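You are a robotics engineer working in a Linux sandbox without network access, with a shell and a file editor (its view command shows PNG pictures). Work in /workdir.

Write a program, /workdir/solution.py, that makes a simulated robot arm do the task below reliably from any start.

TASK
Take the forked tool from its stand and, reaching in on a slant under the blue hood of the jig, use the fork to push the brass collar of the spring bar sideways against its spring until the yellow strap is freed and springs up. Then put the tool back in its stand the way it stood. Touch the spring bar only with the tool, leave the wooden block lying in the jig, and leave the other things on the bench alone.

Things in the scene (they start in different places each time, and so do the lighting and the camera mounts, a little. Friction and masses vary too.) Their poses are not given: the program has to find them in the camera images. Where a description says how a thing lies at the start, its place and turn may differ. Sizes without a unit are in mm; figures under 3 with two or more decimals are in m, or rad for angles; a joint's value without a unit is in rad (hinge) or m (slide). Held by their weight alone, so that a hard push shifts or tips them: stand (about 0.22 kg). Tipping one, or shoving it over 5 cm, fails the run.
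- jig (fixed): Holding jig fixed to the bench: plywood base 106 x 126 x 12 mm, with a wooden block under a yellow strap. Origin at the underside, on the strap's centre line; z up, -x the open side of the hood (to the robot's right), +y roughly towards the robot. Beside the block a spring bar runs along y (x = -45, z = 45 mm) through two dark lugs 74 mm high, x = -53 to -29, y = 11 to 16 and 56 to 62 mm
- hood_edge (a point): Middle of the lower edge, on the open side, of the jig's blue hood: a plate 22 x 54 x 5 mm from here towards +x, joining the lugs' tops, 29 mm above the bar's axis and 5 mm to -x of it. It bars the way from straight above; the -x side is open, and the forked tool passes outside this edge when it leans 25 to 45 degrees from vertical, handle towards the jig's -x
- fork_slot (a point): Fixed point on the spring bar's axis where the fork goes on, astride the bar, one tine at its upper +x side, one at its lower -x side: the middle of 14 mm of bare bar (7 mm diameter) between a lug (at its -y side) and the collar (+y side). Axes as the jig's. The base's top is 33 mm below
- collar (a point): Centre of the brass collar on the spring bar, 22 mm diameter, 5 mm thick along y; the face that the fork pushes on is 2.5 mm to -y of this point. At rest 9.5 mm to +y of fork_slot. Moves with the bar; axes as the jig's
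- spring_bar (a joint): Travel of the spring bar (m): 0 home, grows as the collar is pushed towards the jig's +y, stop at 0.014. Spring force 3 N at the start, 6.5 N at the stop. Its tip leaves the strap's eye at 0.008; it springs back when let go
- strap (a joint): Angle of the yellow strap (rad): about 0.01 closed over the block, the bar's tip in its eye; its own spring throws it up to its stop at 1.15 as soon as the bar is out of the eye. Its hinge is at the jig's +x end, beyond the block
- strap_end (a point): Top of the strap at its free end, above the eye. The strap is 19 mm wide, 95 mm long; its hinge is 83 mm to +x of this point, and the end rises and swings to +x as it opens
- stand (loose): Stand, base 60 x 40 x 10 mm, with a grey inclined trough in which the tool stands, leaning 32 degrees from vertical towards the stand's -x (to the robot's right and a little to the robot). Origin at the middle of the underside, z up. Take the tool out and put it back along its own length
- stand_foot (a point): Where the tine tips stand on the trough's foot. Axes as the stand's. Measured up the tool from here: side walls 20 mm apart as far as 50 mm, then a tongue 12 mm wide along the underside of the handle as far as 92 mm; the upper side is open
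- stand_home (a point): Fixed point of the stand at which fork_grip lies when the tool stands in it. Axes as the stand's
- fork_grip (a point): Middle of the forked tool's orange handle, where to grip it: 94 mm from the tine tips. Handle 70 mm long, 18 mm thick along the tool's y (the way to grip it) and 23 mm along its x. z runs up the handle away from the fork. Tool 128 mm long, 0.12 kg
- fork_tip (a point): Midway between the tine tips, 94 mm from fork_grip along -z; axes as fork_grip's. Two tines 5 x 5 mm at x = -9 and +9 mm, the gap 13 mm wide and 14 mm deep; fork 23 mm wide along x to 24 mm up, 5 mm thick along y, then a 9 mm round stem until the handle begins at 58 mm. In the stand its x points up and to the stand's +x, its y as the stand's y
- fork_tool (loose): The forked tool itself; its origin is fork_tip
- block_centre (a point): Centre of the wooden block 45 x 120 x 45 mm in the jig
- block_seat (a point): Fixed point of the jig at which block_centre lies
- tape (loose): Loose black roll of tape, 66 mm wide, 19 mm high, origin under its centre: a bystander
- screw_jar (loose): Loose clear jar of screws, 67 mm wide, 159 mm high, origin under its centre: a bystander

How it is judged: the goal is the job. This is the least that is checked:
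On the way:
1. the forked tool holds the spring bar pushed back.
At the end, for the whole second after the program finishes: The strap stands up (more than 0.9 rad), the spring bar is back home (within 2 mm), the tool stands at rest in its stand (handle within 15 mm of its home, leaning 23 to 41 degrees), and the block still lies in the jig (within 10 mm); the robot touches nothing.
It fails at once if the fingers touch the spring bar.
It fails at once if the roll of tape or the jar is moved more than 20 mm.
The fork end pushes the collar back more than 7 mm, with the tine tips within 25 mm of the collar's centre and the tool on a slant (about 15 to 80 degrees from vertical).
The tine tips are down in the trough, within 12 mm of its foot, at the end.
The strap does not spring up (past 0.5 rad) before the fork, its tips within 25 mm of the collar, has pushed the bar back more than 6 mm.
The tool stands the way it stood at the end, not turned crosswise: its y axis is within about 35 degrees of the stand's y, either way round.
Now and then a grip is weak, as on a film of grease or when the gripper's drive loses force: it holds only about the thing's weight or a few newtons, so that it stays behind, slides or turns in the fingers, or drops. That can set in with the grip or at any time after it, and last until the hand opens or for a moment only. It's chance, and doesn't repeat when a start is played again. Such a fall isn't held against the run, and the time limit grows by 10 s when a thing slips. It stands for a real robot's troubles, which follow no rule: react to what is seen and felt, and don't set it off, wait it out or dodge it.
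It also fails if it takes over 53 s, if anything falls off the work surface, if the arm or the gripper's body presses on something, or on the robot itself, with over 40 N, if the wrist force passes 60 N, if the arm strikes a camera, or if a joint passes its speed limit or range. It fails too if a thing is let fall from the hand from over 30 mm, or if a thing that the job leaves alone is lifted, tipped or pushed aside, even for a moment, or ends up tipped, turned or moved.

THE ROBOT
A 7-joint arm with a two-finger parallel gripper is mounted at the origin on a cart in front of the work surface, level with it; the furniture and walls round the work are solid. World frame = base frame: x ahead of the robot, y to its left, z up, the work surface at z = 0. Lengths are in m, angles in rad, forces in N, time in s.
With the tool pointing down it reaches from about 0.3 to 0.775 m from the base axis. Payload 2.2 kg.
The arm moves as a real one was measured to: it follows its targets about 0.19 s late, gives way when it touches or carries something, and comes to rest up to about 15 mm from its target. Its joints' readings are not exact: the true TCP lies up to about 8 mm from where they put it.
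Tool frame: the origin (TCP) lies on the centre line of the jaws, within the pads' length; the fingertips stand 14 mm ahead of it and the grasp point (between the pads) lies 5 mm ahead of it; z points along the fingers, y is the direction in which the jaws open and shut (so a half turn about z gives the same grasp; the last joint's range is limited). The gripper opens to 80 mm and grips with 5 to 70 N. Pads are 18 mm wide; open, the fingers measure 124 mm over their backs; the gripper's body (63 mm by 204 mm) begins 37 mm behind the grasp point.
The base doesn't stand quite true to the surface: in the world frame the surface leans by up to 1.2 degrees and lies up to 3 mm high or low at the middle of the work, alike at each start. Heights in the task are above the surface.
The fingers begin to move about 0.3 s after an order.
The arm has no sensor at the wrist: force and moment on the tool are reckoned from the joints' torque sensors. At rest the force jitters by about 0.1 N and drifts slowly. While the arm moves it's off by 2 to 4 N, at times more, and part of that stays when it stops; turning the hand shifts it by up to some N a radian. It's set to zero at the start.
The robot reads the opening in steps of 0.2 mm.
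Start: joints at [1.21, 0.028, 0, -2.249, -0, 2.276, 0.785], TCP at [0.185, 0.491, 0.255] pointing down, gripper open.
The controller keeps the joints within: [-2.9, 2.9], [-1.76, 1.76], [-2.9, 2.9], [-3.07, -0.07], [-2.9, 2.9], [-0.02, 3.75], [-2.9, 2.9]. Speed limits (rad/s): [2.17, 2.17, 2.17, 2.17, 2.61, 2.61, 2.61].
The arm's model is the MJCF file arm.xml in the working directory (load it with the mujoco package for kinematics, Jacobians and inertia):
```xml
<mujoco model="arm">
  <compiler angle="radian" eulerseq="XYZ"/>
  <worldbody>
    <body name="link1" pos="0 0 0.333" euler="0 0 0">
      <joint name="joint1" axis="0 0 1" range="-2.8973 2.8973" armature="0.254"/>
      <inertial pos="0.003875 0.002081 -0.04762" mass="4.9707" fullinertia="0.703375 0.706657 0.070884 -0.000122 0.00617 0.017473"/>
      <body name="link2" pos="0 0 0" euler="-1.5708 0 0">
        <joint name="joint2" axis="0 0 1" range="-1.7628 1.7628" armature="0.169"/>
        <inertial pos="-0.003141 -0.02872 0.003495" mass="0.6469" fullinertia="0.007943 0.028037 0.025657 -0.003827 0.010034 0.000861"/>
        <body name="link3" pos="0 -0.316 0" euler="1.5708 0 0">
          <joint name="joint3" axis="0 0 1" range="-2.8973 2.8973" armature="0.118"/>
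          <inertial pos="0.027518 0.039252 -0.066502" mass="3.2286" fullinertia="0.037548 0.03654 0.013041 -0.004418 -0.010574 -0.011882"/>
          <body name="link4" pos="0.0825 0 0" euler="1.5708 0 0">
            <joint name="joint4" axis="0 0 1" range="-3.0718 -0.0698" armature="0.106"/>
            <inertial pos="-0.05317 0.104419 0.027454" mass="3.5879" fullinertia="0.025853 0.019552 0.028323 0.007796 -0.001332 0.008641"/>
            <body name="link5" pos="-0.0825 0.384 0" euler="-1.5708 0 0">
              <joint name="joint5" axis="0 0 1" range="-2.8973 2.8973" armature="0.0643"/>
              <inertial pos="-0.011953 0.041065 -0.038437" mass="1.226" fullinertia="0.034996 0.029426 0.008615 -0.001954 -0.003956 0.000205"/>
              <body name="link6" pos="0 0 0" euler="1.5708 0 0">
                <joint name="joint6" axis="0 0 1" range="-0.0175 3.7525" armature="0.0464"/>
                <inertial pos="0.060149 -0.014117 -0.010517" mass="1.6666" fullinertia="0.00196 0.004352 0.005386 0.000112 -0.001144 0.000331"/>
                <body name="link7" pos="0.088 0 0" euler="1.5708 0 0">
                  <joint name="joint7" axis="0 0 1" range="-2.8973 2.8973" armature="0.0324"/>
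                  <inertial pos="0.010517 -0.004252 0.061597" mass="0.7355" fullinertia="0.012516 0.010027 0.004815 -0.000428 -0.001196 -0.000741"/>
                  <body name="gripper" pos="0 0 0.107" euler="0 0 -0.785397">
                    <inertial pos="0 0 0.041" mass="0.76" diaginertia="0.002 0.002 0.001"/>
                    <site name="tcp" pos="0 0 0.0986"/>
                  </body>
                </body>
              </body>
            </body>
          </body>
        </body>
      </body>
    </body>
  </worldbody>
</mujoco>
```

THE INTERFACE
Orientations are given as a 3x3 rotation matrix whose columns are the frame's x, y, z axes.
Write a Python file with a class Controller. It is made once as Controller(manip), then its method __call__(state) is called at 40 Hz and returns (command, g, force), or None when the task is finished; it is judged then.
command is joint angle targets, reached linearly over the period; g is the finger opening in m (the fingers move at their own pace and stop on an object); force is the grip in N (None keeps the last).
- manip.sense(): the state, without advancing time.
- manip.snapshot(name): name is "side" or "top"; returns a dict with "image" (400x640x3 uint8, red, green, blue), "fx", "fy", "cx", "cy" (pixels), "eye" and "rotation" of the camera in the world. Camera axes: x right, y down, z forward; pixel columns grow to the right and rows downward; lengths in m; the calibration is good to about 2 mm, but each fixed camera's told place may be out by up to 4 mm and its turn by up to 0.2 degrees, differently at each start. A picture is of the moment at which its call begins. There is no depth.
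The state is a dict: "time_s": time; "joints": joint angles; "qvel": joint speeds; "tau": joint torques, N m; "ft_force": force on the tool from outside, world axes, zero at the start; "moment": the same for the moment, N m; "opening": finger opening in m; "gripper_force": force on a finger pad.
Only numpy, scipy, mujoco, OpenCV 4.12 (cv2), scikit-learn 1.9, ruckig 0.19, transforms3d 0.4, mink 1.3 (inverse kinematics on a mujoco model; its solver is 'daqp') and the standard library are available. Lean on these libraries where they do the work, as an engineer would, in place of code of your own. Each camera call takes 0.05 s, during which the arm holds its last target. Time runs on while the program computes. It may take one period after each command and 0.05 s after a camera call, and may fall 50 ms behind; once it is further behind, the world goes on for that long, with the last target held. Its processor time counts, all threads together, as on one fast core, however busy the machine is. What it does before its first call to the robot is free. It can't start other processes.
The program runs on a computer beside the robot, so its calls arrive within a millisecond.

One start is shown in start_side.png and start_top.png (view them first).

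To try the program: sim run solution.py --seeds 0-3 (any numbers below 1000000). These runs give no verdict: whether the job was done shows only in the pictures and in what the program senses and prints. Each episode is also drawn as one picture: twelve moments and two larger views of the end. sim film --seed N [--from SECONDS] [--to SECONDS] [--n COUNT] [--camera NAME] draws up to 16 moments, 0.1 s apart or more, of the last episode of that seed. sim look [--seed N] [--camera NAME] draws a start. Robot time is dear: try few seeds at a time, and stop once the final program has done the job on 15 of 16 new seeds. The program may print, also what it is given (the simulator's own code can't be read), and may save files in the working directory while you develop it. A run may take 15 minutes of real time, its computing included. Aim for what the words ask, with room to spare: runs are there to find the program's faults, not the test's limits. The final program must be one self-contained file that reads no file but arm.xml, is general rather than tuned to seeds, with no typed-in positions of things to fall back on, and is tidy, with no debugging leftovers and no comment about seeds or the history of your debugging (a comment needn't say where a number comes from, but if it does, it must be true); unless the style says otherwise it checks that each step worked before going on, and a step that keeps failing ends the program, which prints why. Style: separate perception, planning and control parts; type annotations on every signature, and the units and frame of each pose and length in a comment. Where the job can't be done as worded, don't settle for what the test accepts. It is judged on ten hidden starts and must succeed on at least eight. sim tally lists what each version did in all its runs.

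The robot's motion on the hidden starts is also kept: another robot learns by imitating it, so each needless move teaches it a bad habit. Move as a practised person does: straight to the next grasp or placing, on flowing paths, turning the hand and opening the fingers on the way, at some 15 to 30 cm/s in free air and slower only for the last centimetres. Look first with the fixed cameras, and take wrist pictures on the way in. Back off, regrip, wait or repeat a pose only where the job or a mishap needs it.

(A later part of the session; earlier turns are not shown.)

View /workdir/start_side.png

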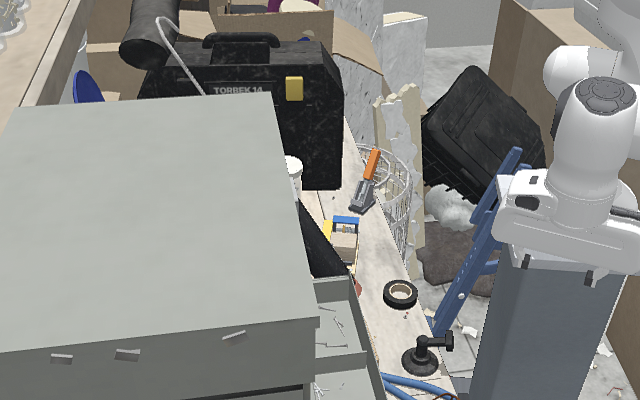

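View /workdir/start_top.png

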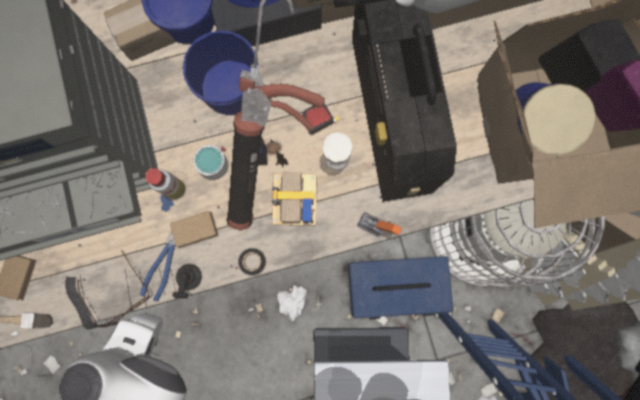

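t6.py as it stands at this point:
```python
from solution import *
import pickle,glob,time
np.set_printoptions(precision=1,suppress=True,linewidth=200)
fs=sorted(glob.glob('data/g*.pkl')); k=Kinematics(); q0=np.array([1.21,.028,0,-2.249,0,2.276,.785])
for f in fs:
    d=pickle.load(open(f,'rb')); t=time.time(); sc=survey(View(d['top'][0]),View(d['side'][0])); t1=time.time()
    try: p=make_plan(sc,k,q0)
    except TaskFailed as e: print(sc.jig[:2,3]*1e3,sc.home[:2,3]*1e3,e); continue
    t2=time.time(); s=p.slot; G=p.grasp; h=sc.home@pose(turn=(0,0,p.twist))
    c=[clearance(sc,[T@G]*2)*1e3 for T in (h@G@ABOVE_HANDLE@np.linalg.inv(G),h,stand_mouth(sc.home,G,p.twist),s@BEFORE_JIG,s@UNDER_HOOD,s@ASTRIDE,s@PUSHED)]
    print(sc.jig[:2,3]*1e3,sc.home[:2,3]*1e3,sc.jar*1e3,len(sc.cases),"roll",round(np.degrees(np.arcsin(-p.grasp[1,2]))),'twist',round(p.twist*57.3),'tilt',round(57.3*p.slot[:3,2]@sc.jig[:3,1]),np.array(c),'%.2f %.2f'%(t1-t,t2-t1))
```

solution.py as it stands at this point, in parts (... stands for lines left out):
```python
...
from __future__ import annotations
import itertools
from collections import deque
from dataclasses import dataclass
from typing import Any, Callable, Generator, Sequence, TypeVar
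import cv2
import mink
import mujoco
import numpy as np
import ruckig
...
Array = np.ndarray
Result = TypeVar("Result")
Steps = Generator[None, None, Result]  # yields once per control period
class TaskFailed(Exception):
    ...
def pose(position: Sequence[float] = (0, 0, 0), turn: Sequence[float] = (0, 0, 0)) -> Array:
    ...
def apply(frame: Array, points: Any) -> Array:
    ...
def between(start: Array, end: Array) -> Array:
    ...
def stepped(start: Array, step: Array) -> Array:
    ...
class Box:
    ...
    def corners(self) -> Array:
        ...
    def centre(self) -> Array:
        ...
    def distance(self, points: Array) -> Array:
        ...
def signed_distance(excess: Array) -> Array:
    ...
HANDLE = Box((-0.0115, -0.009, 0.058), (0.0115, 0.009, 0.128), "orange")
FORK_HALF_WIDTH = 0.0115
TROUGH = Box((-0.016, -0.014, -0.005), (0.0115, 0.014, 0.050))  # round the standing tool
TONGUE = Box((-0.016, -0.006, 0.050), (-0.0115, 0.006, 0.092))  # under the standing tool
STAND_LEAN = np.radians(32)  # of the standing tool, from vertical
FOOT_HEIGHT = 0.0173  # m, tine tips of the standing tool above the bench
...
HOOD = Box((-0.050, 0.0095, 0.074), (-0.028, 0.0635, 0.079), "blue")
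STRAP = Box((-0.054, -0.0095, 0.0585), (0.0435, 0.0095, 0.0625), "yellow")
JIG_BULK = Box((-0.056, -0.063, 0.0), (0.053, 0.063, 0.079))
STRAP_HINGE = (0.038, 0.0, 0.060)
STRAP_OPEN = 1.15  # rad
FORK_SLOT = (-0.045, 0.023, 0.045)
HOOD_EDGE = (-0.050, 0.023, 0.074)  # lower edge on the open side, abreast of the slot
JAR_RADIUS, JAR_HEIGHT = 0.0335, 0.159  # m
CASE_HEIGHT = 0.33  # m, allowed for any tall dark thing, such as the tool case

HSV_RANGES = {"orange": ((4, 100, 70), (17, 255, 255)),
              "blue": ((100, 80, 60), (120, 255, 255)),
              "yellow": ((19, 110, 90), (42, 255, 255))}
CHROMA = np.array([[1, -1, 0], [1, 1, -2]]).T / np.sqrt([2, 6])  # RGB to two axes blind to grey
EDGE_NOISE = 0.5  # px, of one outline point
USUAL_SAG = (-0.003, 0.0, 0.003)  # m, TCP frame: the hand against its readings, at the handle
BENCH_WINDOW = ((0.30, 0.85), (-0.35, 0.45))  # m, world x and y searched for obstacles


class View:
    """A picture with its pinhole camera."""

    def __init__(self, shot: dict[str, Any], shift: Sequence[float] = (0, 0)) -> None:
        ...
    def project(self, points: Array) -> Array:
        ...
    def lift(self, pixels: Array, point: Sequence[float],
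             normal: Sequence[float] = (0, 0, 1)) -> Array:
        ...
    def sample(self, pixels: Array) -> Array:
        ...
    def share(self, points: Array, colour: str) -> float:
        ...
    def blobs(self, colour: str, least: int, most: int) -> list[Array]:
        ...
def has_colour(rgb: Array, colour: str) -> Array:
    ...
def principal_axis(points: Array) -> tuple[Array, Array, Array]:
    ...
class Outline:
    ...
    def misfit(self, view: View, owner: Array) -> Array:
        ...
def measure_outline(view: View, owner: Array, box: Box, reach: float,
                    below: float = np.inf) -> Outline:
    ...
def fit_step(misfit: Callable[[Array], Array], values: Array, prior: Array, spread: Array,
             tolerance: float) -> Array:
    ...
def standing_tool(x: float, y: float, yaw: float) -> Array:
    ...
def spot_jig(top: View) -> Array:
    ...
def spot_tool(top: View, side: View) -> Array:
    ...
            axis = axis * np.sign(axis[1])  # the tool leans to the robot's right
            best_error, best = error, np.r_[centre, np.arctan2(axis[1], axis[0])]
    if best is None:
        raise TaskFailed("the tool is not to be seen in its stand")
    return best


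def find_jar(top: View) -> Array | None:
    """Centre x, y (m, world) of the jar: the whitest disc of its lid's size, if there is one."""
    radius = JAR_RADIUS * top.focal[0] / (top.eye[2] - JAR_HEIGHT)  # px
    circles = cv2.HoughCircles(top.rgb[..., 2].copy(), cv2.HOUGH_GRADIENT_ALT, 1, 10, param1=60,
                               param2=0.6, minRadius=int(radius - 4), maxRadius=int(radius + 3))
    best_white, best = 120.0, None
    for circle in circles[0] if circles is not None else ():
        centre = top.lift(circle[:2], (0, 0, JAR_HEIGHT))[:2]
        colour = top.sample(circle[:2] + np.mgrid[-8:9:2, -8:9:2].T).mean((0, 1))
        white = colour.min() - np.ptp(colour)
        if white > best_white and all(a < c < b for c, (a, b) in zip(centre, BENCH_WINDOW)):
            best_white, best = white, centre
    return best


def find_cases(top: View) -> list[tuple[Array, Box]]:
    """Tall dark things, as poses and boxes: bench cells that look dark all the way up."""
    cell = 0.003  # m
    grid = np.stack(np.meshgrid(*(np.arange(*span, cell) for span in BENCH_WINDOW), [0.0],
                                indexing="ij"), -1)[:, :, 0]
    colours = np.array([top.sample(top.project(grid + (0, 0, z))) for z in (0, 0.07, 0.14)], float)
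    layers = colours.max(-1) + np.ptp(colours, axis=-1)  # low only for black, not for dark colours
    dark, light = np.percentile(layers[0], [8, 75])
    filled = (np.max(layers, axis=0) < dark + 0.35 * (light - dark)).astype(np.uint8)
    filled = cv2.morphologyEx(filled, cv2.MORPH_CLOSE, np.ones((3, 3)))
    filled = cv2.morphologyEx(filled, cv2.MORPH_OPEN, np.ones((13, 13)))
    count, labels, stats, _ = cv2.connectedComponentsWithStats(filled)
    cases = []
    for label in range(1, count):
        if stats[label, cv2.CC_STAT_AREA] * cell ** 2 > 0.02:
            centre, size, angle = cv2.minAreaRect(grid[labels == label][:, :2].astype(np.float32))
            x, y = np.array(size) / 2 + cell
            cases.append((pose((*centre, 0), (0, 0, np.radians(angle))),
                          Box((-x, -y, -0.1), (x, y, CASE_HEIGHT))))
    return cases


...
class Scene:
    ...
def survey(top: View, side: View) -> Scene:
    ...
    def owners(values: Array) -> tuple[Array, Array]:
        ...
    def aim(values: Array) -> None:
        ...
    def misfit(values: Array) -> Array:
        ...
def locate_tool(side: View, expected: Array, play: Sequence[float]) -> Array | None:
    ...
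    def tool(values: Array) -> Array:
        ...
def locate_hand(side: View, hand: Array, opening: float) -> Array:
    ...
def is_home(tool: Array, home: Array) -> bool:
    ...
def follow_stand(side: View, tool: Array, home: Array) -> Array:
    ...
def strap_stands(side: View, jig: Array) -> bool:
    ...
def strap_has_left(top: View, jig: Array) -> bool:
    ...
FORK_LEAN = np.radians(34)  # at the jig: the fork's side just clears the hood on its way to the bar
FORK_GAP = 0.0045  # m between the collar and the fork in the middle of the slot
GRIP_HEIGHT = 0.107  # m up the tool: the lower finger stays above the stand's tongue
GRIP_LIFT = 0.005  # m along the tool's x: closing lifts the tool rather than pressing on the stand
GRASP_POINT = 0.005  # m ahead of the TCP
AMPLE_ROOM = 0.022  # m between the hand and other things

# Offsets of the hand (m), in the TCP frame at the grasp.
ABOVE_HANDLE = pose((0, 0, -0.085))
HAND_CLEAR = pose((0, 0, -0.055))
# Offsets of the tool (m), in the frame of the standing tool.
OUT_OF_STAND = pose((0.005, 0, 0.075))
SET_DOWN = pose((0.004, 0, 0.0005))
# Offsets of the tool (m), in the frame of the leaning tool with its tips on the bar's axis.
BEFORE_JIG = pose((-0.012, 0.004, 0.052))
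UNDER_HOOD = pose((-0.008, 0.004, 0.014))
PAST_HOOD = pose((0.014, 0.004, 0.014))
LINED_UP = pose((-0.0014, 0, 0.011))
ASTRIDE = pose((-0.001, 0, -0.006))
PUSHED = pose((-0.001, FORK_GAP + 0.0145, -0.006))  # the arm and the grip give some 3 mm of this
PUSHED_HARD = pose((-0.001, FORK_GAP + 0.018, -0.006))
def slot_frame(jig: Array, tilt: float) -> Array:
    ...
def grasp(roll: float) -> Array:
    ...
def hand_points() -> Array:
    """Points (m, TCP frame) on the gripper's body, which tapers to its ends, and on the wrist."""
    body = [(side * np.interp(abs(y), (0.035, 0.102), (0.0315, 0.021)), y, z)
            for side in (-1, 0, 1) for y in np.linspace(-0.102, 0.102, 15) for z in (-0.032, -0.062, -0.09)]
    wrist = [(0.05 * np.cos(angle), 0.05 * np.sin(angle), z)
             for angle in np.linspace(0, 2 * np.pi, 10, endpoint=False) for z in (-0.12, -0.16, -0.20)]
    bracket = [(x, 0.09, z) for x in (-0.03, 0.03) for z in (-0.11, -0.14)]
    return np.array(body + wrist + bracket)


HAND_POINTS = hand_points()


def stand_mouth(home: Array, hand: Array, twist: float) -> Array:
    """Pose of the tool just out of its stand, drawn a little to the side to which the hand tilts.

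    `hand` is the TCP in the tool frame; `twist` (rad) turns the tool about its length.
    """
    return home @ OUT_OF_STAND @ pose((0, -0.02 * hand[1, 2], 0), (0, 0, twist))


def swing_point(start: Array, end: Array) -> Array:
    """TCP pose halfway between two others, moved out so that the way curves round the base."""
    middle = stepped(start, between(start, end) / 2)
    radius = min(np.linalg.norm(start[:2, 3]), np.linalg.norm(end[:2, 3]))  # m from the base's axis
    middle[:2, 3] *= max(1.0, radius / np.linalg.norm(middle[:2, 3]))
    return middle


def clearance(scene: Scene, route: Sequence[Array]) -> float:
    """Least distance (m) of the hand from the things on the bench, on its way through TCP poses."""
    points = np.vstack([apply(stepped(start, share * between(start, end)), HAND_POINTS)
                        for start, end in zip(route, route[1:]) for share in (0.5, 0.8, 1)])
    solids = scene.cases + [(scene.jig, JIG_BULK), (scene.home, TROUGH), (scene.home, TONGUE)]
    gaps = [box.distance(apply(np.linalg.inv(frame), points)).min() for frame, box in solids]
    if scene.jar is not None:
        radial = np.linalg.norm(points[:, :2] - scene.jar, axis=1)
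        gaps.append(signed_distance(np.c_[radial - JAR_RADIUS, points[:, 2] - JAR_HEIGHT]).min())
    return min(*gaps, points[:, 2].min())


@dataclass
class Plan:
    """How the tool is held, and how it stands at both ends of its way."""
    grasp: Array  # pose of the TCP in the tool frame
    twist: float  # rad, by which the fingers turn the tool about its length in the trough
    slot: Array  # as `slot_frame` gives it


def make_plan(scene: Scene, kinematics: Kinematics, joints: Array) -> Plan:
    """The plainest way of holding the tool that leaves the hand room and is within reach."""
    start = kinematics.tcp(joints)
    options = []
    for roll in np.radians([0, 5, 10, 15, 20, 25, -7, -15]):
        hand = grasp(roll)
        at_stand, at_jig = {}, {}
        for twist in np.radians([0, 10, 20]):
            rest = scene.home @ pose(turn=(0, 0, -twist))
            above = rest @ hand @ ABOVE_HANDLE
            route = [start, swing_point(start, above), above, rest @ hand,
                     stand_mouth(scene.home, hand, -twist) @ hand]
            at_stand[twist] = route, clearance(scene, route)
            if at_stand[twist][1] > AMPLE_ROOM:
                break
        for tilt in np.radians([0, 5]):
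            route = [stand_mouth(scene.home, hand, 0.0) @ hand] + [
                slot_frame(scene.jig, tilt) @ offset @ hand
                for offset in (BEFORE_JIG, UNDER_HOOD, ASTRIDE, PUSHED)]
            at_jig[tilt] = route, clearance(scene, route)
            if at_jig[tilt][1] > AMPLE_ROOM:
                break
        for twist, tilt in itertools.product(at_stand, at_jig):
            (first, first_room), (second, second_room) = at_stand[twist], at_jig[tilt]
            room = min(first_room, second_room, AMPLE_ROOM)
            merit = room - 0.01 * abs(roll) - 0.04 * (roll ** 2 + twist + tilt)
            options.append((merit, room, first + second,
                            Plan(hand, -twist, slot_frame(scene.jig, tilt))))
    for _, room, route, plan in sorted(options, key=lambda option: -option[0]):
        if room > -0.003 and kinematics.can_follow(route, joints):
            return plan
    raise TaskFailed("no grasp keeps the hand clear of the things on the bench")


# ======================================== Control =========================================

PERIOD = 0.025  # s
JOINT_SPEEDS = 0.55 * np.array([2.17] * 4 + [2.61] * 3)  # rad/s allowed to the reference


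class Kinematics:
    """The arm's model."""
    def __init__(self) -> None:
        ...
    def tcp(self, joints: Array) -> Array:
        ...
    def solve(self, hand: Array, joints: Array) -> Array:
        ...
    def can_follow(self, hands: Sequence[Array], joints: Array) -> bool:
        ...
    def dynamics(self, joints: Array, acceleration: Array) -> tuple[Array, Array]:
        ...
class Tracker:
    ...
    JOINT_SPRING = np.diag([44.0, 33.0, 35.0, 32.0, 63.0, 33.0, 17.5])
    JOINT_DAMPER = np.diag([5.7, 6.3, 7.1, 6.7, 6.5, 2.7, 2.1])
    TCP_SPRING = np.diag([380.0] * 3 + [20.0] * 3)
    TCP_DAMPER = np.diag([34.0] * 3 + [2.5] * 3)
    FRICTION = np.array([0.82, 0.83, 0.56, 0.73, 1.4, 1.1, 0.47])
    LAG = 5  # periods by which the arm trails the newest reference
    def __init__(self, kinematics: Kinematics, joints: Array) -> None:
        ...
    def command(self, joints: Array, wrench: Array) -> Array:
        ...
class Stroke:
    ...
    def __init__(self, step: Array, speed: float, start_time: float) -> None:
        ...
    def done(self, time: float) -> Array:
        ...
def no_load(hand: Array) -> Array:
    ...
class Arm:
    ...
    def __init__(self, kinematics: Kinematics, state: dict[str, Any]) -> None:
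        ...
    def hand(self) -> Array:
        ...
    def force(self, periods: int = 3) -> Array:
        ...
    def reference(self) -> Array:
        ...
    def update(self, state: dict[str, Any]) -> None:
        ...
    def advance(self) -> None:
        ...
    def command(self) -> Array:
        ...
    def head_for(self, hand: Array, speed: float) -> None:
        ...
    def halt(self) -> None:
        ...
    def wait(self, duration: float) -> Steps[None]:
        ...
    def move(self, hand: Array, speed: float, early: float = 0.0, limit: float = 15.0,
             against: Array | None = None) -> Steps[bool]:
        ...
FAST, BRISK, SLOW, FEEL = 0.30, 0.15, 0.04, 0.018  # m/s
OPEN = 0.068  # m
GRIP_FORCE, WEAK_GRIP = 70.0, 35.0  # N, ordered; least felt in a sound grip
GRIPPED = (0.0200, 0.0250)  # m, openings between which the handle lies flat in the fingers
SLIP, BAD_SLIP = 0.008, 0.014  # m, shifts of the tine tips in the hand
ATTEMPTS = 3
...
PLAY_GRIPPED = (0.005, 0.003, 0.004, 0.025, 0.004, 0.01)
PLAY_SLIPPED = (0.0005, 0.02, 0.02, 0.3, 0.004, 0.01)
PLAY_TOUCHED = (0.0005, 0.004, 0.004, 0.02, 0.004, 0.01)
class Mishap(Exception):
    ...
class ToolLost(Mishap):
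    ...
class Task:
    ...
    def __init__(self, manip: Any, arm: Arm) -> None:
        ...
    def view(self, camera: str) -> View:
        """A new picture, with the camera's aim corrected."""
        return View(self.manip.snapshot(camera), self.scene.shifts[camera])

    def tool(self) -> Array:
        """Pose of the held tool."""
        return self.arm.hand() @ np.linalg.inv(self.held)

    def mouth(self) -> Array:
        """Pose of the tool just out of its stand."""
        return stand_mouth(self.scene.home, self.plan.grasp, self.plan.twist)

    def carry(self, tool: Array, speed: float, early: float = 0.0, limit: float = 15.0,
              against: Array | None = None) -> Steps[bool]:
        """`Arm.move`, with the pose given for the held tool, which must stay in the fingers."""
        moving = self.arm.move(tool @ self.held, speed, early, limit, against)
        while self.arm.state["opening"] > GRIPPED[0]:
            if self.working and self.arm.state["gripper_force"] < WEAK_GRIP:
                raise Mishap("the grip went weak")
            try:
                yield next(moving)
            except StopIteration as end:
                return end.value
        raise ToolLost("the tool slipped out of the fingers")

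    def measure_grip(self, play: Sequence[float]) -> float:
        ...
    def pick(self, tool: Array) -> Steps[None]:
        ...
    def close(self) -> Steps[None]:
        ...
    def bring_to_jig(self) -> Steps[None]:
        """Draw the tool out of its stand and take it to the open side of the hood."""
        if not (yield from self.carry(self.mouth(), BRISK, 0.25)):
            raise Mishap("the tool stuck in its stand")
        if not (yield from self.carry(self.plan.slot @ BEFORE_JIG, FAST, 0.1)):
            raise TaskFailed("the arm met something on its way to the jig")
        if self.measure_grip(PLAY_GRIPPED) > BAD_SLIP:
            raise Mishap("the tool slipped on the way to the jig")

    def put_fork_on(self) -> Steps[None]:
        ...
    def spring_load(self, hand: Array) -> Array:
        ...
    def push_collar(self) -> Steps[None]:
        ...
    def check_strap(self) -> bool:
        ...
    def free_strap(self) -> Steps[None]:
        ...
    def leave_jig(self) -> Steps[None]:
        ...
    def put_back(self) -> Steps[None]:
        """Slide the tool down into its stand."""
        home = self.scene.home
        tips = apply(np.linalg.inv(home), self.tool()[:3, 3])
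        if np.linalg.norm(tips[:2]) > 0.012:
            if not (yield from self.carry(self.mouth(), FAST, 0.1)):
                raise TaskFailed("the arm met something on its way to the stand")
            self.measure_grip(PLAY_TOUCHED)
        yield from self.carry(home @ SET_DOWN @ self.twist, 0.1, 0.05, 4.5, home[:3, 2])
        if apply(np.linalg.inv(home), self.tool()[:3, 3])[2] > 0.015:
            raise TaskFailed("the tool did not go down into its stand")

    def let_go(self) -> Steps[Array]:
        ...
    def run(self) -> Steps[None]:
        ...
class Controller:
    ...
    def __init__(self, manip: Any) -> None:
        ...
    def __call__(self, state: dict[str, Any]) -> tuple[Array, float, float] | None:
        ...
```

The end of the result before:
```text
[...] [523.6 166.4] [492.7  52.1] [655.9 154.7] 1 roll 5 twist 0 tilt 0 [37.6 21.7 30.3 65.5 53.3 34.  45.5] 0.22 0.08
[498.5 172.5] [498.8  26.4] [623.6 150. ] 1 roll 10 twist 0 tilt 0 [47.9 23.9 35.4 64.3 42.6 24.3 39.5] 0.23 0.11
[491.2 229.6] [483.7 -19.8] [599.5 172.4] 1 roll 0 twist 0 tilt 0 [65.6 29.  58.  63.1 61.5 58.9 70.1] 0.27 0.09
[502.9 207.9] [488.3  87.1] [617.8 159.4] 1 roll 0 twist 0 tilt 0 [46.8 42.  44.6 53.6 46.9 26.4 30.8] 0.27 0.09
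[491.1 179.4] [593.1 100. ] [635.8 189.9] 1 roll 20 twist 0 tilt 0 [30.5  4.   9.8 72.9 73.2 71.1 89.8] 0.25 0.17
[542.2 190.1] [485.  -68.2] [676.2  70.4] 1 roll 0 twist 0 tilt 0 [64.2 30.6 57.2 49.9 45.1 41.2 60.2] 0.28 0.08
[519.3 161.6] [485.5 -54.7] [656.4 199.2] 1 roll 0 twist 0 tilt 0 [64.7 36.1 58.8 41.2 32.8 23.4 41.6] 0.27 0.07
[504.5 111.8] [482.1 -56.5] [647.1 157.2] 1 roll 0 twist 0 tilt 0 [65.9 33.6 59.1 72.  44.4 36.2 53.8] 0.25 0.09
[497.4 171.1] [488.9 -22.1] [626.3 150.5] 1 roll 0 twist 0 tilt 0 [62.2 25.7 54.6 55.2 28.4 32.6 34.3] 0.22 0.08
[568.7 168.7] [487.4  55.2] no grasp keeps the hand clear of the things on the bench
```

```bash
cd /workdir; cat > t12.py <<'E'
from solution import *
import pickle,glob,solution
np.set_printoptions(precision=1,suppress=True,linewidth=200)
fs=sorted(glob.glob('data/g*.pkl')); I=[]
for i in (11,26,28,34,39,21):
    d=pickle.load(open(fs[i],'rb')); top=View(d['top'][0]); sc=survey(top,View(d['side'][0]))
    yaw=lambda T:np.degrees(np.arctan2(-T[0,1],T[1,1]))
    print(i,sc.jig[:2,3]*1e3,yaw(sc.jig).round(),sc.home[:2,3]*1e3,yaw(sc.home).round(),sc.jar*1e3,[apply(T,b.corners()[::2])[:,:2].ravel()*1e3 for T,b in sc.cases])
    u0,v0=(top.project(np.array([.55,.08,0]))-[100,80]).astype(int); K=3.2
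    im=cv2.resize(top.rgb[v0:v0+160,u0:u0+200,::-1],None,fx=K,fy=K,interpolation=cv2.INTER_CUBIC)
    P=lambda p:((top.project(p)-[u0,v0]+.5)*K).astype(np.int32)
    for T,b in sc.cases:
        c=apply(T,b.corners()); c[:,2]=0; cv2.polylines(im,[cv2.convexHull(P(c))],True,(0,255,0),1)
    cv2.circle(im,tuple(P(np.r_[sc.jar,.159])),48,(0,0,255),1); I.append(im)
cv2.imwrite('pics/z.png',np.vstack([np.hstack(I[:3]),np.hstack(I[3:])]))
E
python t12.py
```

View /workdir/pics/z.png

```text
11 [483.7 216.5] 69.0 [583.4 115.1] 69.0 [653.1 194.2] [array([ 555.6, -177.5,  529.7,   -4.4,  876.9, -129.5,  851. ,   43.6])]
26 [492.5 189. ] 76.0 [596.   98.7] 59.0 [634.9 180.8] [array([ 557. , -181.4,  530.1,   -8.7,  877.8, -131.4,  850.9,   41.3])]
28 [494.2 191.3] 59.0 [580.7 121. ] 69.0 [640.  189.8] [array([ 560. , -178.7,  532.2,   -4.2,  878.8, -127.9,  851. ,   46.6])]
34 [491.1 179.4] 83.0 [593.1 100. ] 52.0 [635.8 189.9] [array([ 557. , -184.7,  528.7,   -7.2,  878.7, -133.5,  850.5,   44. ])]
39 [568.7 168.7] 65.0 [487.4  55.2] 63.0 [410.9 -70. ] [array([ 559.4, -182.1,  532.8,   -9.5,  877.3, -133.1,  850.7,   39.4])]
21 [602.5 113.8] 53.0 [485.9  47.8] 62.0 [487.  198.9] [array([ 554.7, -179.6,  527.6,   -6.1,  878. , -129. ,  850.9,   44.6])]
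```

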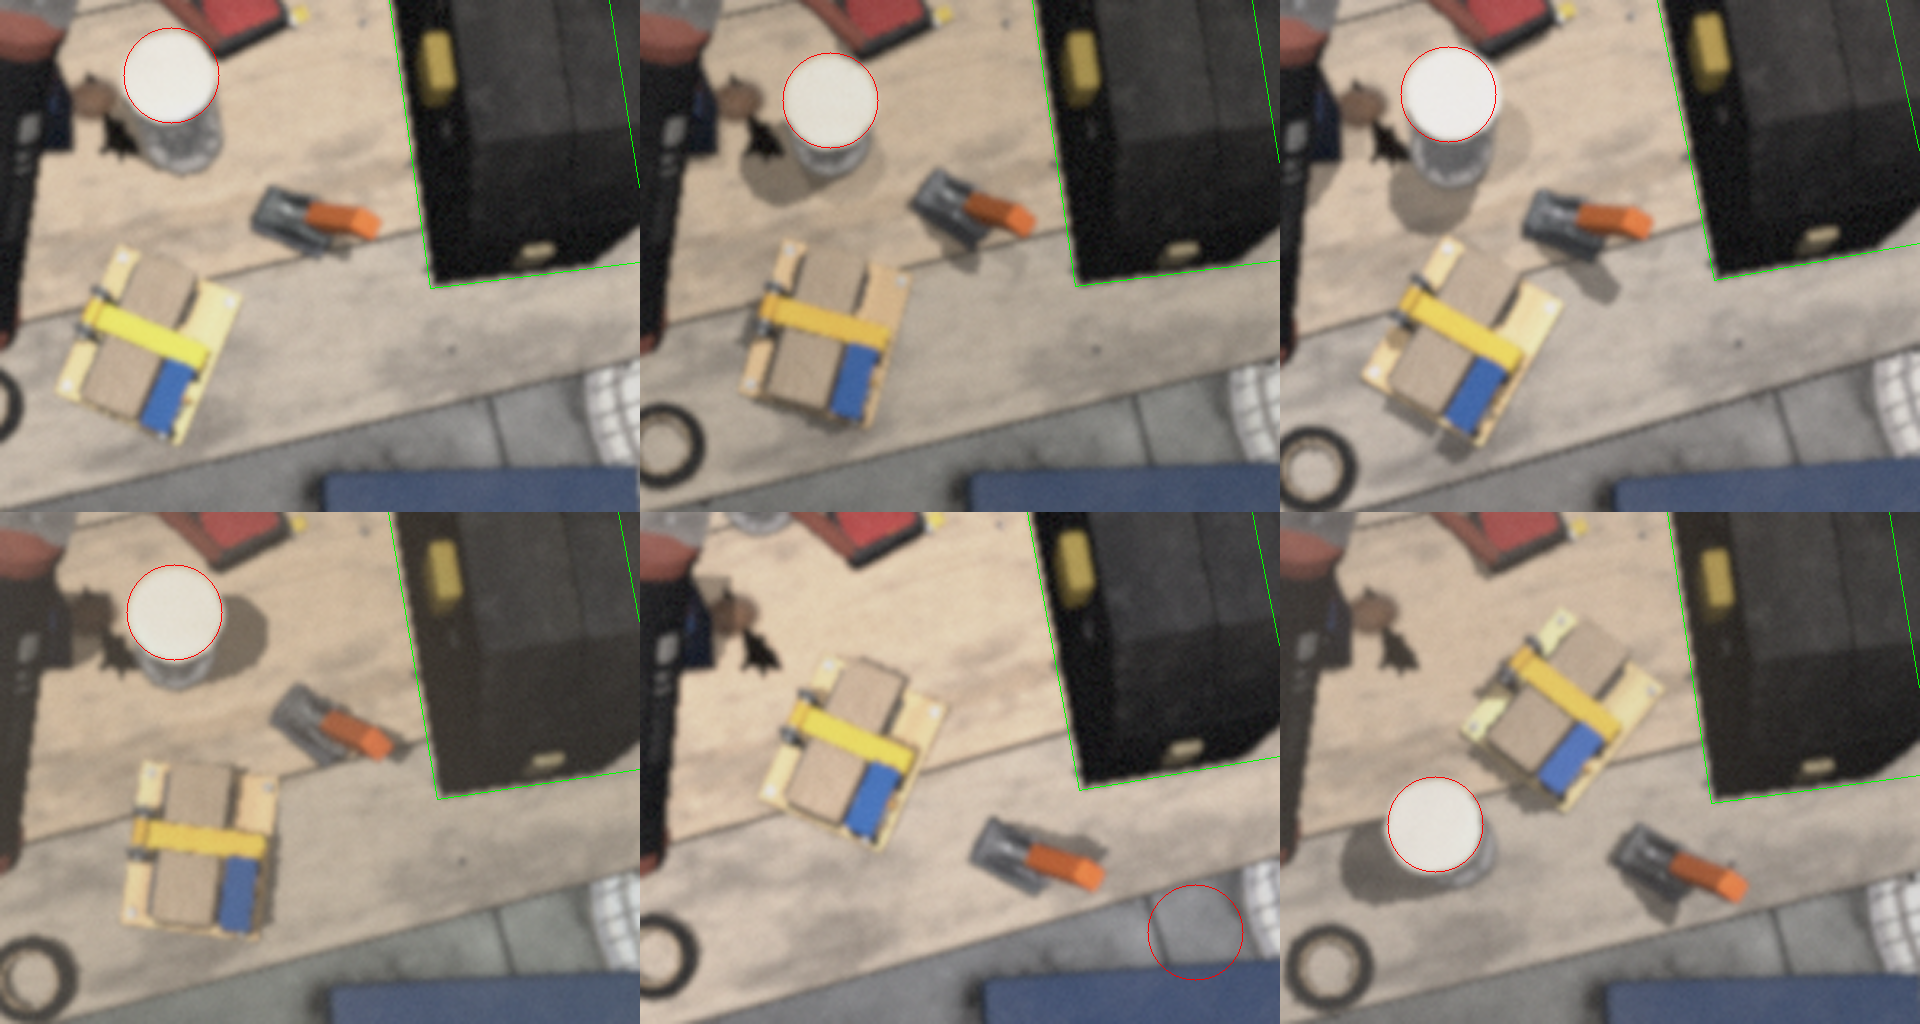

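```bash
cd /workdir; python - <<'E'
s=open('solution.py').read()
def rep(a,b):
    global s
    assert s.count(a)==1,(a,s.count(a)); s=s.replace(a,b)
def section(a,b,new):
    global s
    i=s.index(a); j=s.index(b,i); s=s[:i]+new+s[j:]
section('def find_jar','def find_cases','''def bench_grid(height: float) -> Array:
    """Points (m, world) that cover the bench window at this height (m), one to a cell."""
    x, y = np.meshgrid(*(np.arange(*span, CELL) for span in BENCH_WINDOW), indexing="ij")
    return np.dstack([x, y, np.full_like(x, height)])


def find_jar(top: View) -> Array | None:
    """Centre x, y (m, world) of the jar: a white disc of its lid's size, if there is one."""
    grid = bench_grid(JAR_HEIGHT)
    colours = top.sample(top.project(grid)).astype(np.float32)
    white = colours.min(-1) - np.ptp(colours, axis=-1)
    radius = np.hypot(*np.mgrid[-15:16, -15:16]) * CELL  # m
    disc, ring = radius < JAR_RADIUS - CELL, abs(radius - JAR_RADIUS - 2 * CELL) < CELL
    inside, squares, outside = (cv2.filter2D(values, -1, shape / shape.sum()) for values, shape in
                                ((white, disc), (white ** 2, disc), (white, ring)))
    score = inside - outside - 2 * np.sqrt(np.maximum(squares - inside ** 2, 0))
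    return grid[np.unravel_index(score.argmax(), score.shape)][:2] if score.max() > 15 else None


''')
section('    cell = 0.003','    layers = colours','''    grid = bench_grid(0.0)
    colours = np.array([top.sample(top.project(bench_grid(z))) for z in (0, 0.07, 0.14)], float)
''')
rep('cell ** 2','CELL ** 2'); rep('/ 2 + cell','/ 2 + CELL / 2')
rep('BENCH_WINDOW = ((','CELL = 0.003  # m\nBENCH_WINDOW = ((')
rep('''    bracket = [(x, 0.09, z) for x in (-0.03, 0.03) for z in (-0.11, -0.14)]
    return np.array(body + wrist + bracket)''','''    bracket = [(x, 0.09, z) for x in (-0.03, 0.03) for z in (-0.11, -0.14)]
    return np.array(body + wrist + bracket)''')
section('def stand_mouth','def swing_point','')
rep("OUT_OF_STAND = pose((0.005, 0, 0.075))","OUT_OF_STAND = pose((0.005, 0, 0.075))\nUP_FROM_STAND = pose((0.034, 0, 0.056))  # by the trough's open side, where there is no room behind")
rep('''    slot: Array  # as `slot_frame` gives it
''','''    mouth: Array  # pose of the tool just out of its stand, in the frame of the standing tool
    slot: Array  # as `slot_frame` gives it
''')
section('def make_plan','# ======================================== Control','''def make_plan(scene: Scene, kinematics: Kinematics, joints: Array) -> Plan:
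    """The plainest way of holding the tool that leaves the hand room and is within reach."""
    start = kinematics.tcp(joints)

    def rate(route: list[Array], oddness: float) -> tuple[float, float, list[Array]]:
        """Room (m) along a route of TCP poses, its cost (m of room) and the route."""
        return min(clearance(scene, route), AMPLE_ROOM), oddness, route

    options = []
    for roll in np.radians([0, 5, 10, 15, 20, 25, 30, -7, -15]):
        hand = grasp(roll)
        at_stand, at_jig = [], []
        for twist, out in itertools.product(np.radians([0, -10, -20]), (OUT_OF_STAND, UP_FROM_STAND)):
            grip = scene.home @ pose(turn=(0, 0, twist)) @ hand
            mouth = out @ pose((0, 0.02 * np.sin(roll), 0), (0, 0, twist))
            route = [start, swing_point(start, grip @ ABOVE_HANDLE), grip @ ABOVE_HANDLE, grip,
                     scene.home @ mouth @ hand]
            at_stand.append((*rate(route, 0.02 * abs(twist) + 0.008 * (out is UP_FROM_STAND)),
                             twist, mouth))
            if at_stand[-1][0] == AMPLE_ROOM:
                break
        for tilt in np.radians([0, 5, -5] if roll > 0.4 else [0, 5]):
            slot = slot_frame(scene.jig, tilt)
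            route = [slot @ offset @ hand for offset in (BEFORE_JIG, UNDER_HOOD, ASTRIDE, PUSHED)]
            at_jig.append((*rate(route, 0.03 * abs(tilt)), slot))
        for (room, cost, route, twist, mouth), (jig_room, jig_cost, jig_route, slot) in (
                itertools.product(at_stand, at_jig)):
            room = min(room, jig_room)
            merit = room + 2 * min(room - 0.008, 0) - cost - jig_cost - 0.01 * abs(roll) - 0.04 * roll ** 2
            options.append((merit, room, route + jig_route, Plan(hand, twist, mouth, slot)))
    for _, room, route, plan in sorted(options, key=lambda option: -option[0]):
        if room > -0.005 and kinematics.can_follow(route, joints):
            return plan
    raise TaskFailed("no grasp keeps the hand clear of the things on the bench")


''')
section('    def mouth(','    def carry(','')
s=s.replace('self.mouth()','self.scene.home @ self.plan.mouth')
open('solution.py','w').write(s)
E
sed -i 's/stand_mouth(sc.home,G,p.twist)/sc.home@p.mouth/; s/,np.array(c),/,"up" if p.mouth[0,3]>.02 else "",np.array(c),/' t6.py;  python t6.py
```

```text
[565.3 202.7] [529.4 100. ] [657.  82.] 1 roll 5 twist 0 tilt 0  [39.4 29.9 33.2 19.7 22.8 23.6 36.4] 0.25 0.18
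[486.1 209.8] [489.  -60.9] [648. 157.] 1 roll 0 twist 0 tilt 0  [61.2 30.6 54.8 55.  54.8 51.6 70.4] 0.22 0.11
[477.2 149.6] [493.2 -60. ] [609. 184.] 1 roll 0 twist 0 tilt 0  [56.6 25.7 50.1 72.1 60.4 61.3 77.5] 0.20 0.14
[530.1 220.1] [489.4 118. ] [648. 115.] 1 roll 0 twist 0 tilt 0  [58.9 45.8 58.6 51.5 51.7 33.2 32.9] 0.20 0.12
[570.8 208.3] [473.8 101.3] [648.  94.] 1 roll 10 twist 0 tilt 0  [101.4  52.5  88.8  17.7  25.   26.8  20.5] 0.20 0.10
[480.8 221.1] [487.5  93.8] [597. 166.] 1 roll 0 twist 0 tilt 0  [42.9 35.2 41.4 81.7 54.8 37.6 52.9] 0.19 0.14
[509.3 117.2] [491.5 -55.7] [642. 130.] 1 roll 0 twist 0 tilt 0  [55.3 28.6 49.7 77.8 58.7 52.9 70.8] 0.20 0.12
[597.5 188.3] [480.4  70.5] [570.  79.] 1 roll 15 twist 0 tilt 5  [91.8 52.4 73.5 58.  24.3 14.7 17.3] 0.19 0.11
[480.7 207.5] [480.6 -27.3] [645. 136.] 1 roll 0 twist 0 tilt 0  [67.8 33.3 60.6 64.  58.2 53.5 64.5] 0.20 0.10
[569.4  87.1] [485.6 -25. ] [606. 226.] 1 roll 0 twist 0 tilt 5  [71.3 34.9 63.7 36.3 28.3 16.5 16.5] 0.20 0.12
[546.2 215.1] [537.4 105.3] [651. 115.] 1 roll 5 twist 0 tilt 0  [35.1 26.3 29.4 22.6 26.4 25.7 38.9] 0.21 0.17
[483.7 216.5] [583.4 115.1] [651. 196.] 1 roll 25 twist -20 tilt 0 up [ 23.6   5.9  13.3 133.8 104.6  89.6  91.9] 0.21 0.31
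[521.6 163. ] [511.1  30.6] [636. 103.] 1 roll 10 twist 0 tilt 0  [46.3 22.3 33.1 76.8 57.  39.3 54.3] 0.26 0.21
[492.8 200.3] [486.5  89.2] [624. 175.] 1 roll 0 twist 0 tilt 0  [47.5 41.2 46.3 91.1 60.4 41.5 54.6] 0.22 0.12
[527.5 226.1] [544.4 106.6] [651. 109.] 1 roll 15 twist 0 tilt 0  [45.6 21.5 28.3 57.5 61.4 44.4 55.8] 0.22 0.21
[574.7 199.1] [453.9 114.7] [666. 112.] 1 roll 0 twist 0 tilt 0  [60.6 46.3 57.8 45.6 40.4 20.4 20.6] 0.22 0.14
[485.9 184.6] [489.8 -64.6] [621. 151.] 1 roll 0 twist 0 tilt 0  [57.  27.2 50.8 73.5 66.4 62.4 81.3] 0.22 0.14
[482.  225.4] [488.2  87.5] [651. 139.] 1 roll 0 twist 0 tilt 0  [55.1 49.3 54.  81.4 46.2 28.6 43.5] 0.23 0.15
[515.7 210.1] [486.3 -49.2] [639. 157.] 1 roll 0 twist 0 tilt 0  [ 60.4  32.3  54.5 103.9  98.5  94.3 100.5] 0.24 0.11
[487.2 209.8] [493.1  34.1] [633. 133.] 1 roll 0 twist 0 tilt 0  [53.4 37.  47.6 85.2 61.6 53.4 71.7] 0.23 0.17
[482.2 166. ] [497.1  49.8] [594. 139.] 1 roll 0 twist 0 tilt 0  [40.  30.6 37.7 91.8 62.6 44.4 58.4] 0.23 0.13
[602.5 113.8] [485.9  47.8] [486. 199.] 1 roll 5 twist 0 tilt 5  [58.  41.7 50.6 33.6 29.9 23.5 24. ] 0.21 0.15
[503.9 128.4] [480.2 -19.5] [624. 100.] 1 roll 5 twist 0 tilt 0  [77.3 36.2 66.4 77.7 41.4 21.7 35.6] 0.21 0.11
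[496.6 195.8] [492.5  20.5] [624. 175.] 1 roll 0 twist 0 tilt 0  [44.2 26.6 37.8 80.2 57.2 50.2 68.3] 0.20 0.15
[541.8 210.6] [469.8 114.3] [579.  67.] 1 roll 0 twist 0 tilt 0  [81.6 52.  80.4 49.5 49.1 29.5 29.3] 0.21 0.10
[477.1 135.8] [478.7 -45.5] [633. 130.] 1 roll 0 twist 0 tilt 0  [61.2 35.7 55.9 75.  54.3 50.7 67.8] 0.22 0.11
[492.5 189. ] [596.   98.7] [633. 181.] 1 roll 20 twist -20 tilt 0 up [ 17.9   5.   12.2 101.1 101.3  92.8  92.6] 0.22 0.44
[511.5  97.9] [487.5 -47.4] [606. 205.] 1 roll 0 twist 0 tilt 5  [62.2 29.  55.3 75.3 42.5 23.6 38.4] 0.21 0.13
[494.2 191.3] [580.7 121. ] [639. 187.] 1 roll 25 twist -20 tilt -5  [ 33.1  15.5   7.6 134.4 105.4  92.7  93.8] 0.22 0.40
[546.7  95.7] [479.8 -40.9] [639. 205.] 1 roll 10 twist 0 tilt 5  [84.9 44.4 70.5 63.6 39.6 22.6 37.6] 0.21 0.11
[523.6 166.4] [492.7  52.1] [654. 154.] 1 roll 5 twist 0 tilt 0  [39.3 23.6 31.9 67.5 53.3 34.  45.5] 0.21 0.18
[498.5 172.5] [498.8  26.4] [621. 151.] 1 roll 5 twist 0 tilt 0  [39.  22.1 32.2 61.8 39.4 20.6 35.6] 0.20 0.13
[491.2 229.6] [483.7 -19.8] [600. 172.] 1 roll 0 twist 0 tilt 0  [67.1 30.5 59.5 65.2 61.5 60.9 70.1] 0.18 0.11
[502.9 207.9] [488.3  87.1] [615. 160.] 1 roll 0 twist 0 tilt 0  [48.7 44.1 46.6 55.3 46.9 26.4 30.8] 0.22 0.14
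[491.1 179.4] [593.1 100. ] [633. 190.] 1 roll 15 twist -10 tilt 0  [21.7  8.   6.  70.8 71.5 69.7 88.2] 0.21 0.44
[542.2 190.1] [485.  -68.2] [675.  70.] 1 roll 0 twist 0 tilt 0  [65.7 32.1 58.7 51.6 47.2 43.2 62.2] 0.25 0.12
[519.3 161.6] [485.5 -54.7] [657. 196.] 1 roll 0 twist 0 tilt 0  [66.2 37.6 60.3 42.7 34.3 24.9 43.3] 0.24 0.13
[504.5 111.8] [482.1 -56.5] [648. 157.] 1 roll 0 twist 0 tilt 0  [67.4 35.1 60.6 72.  44.4 36.2 53.8] 0.26 0.13
[497.4 171.1] [488.9 -22.1] [627. 151.] 1 roll 0 twist 0 tilt 0  [63.7 27.2 56.1 55.2 28.4 32.6 34.3] 0.24 0.15
[568.7 168.7] [487.4  55.2] [ 708. -350.] 1 roll 0 twist 0 tilt 0  [53.3 44.1 51.5 36.4 27.  16.8 16.8] 0.24 0.16
```

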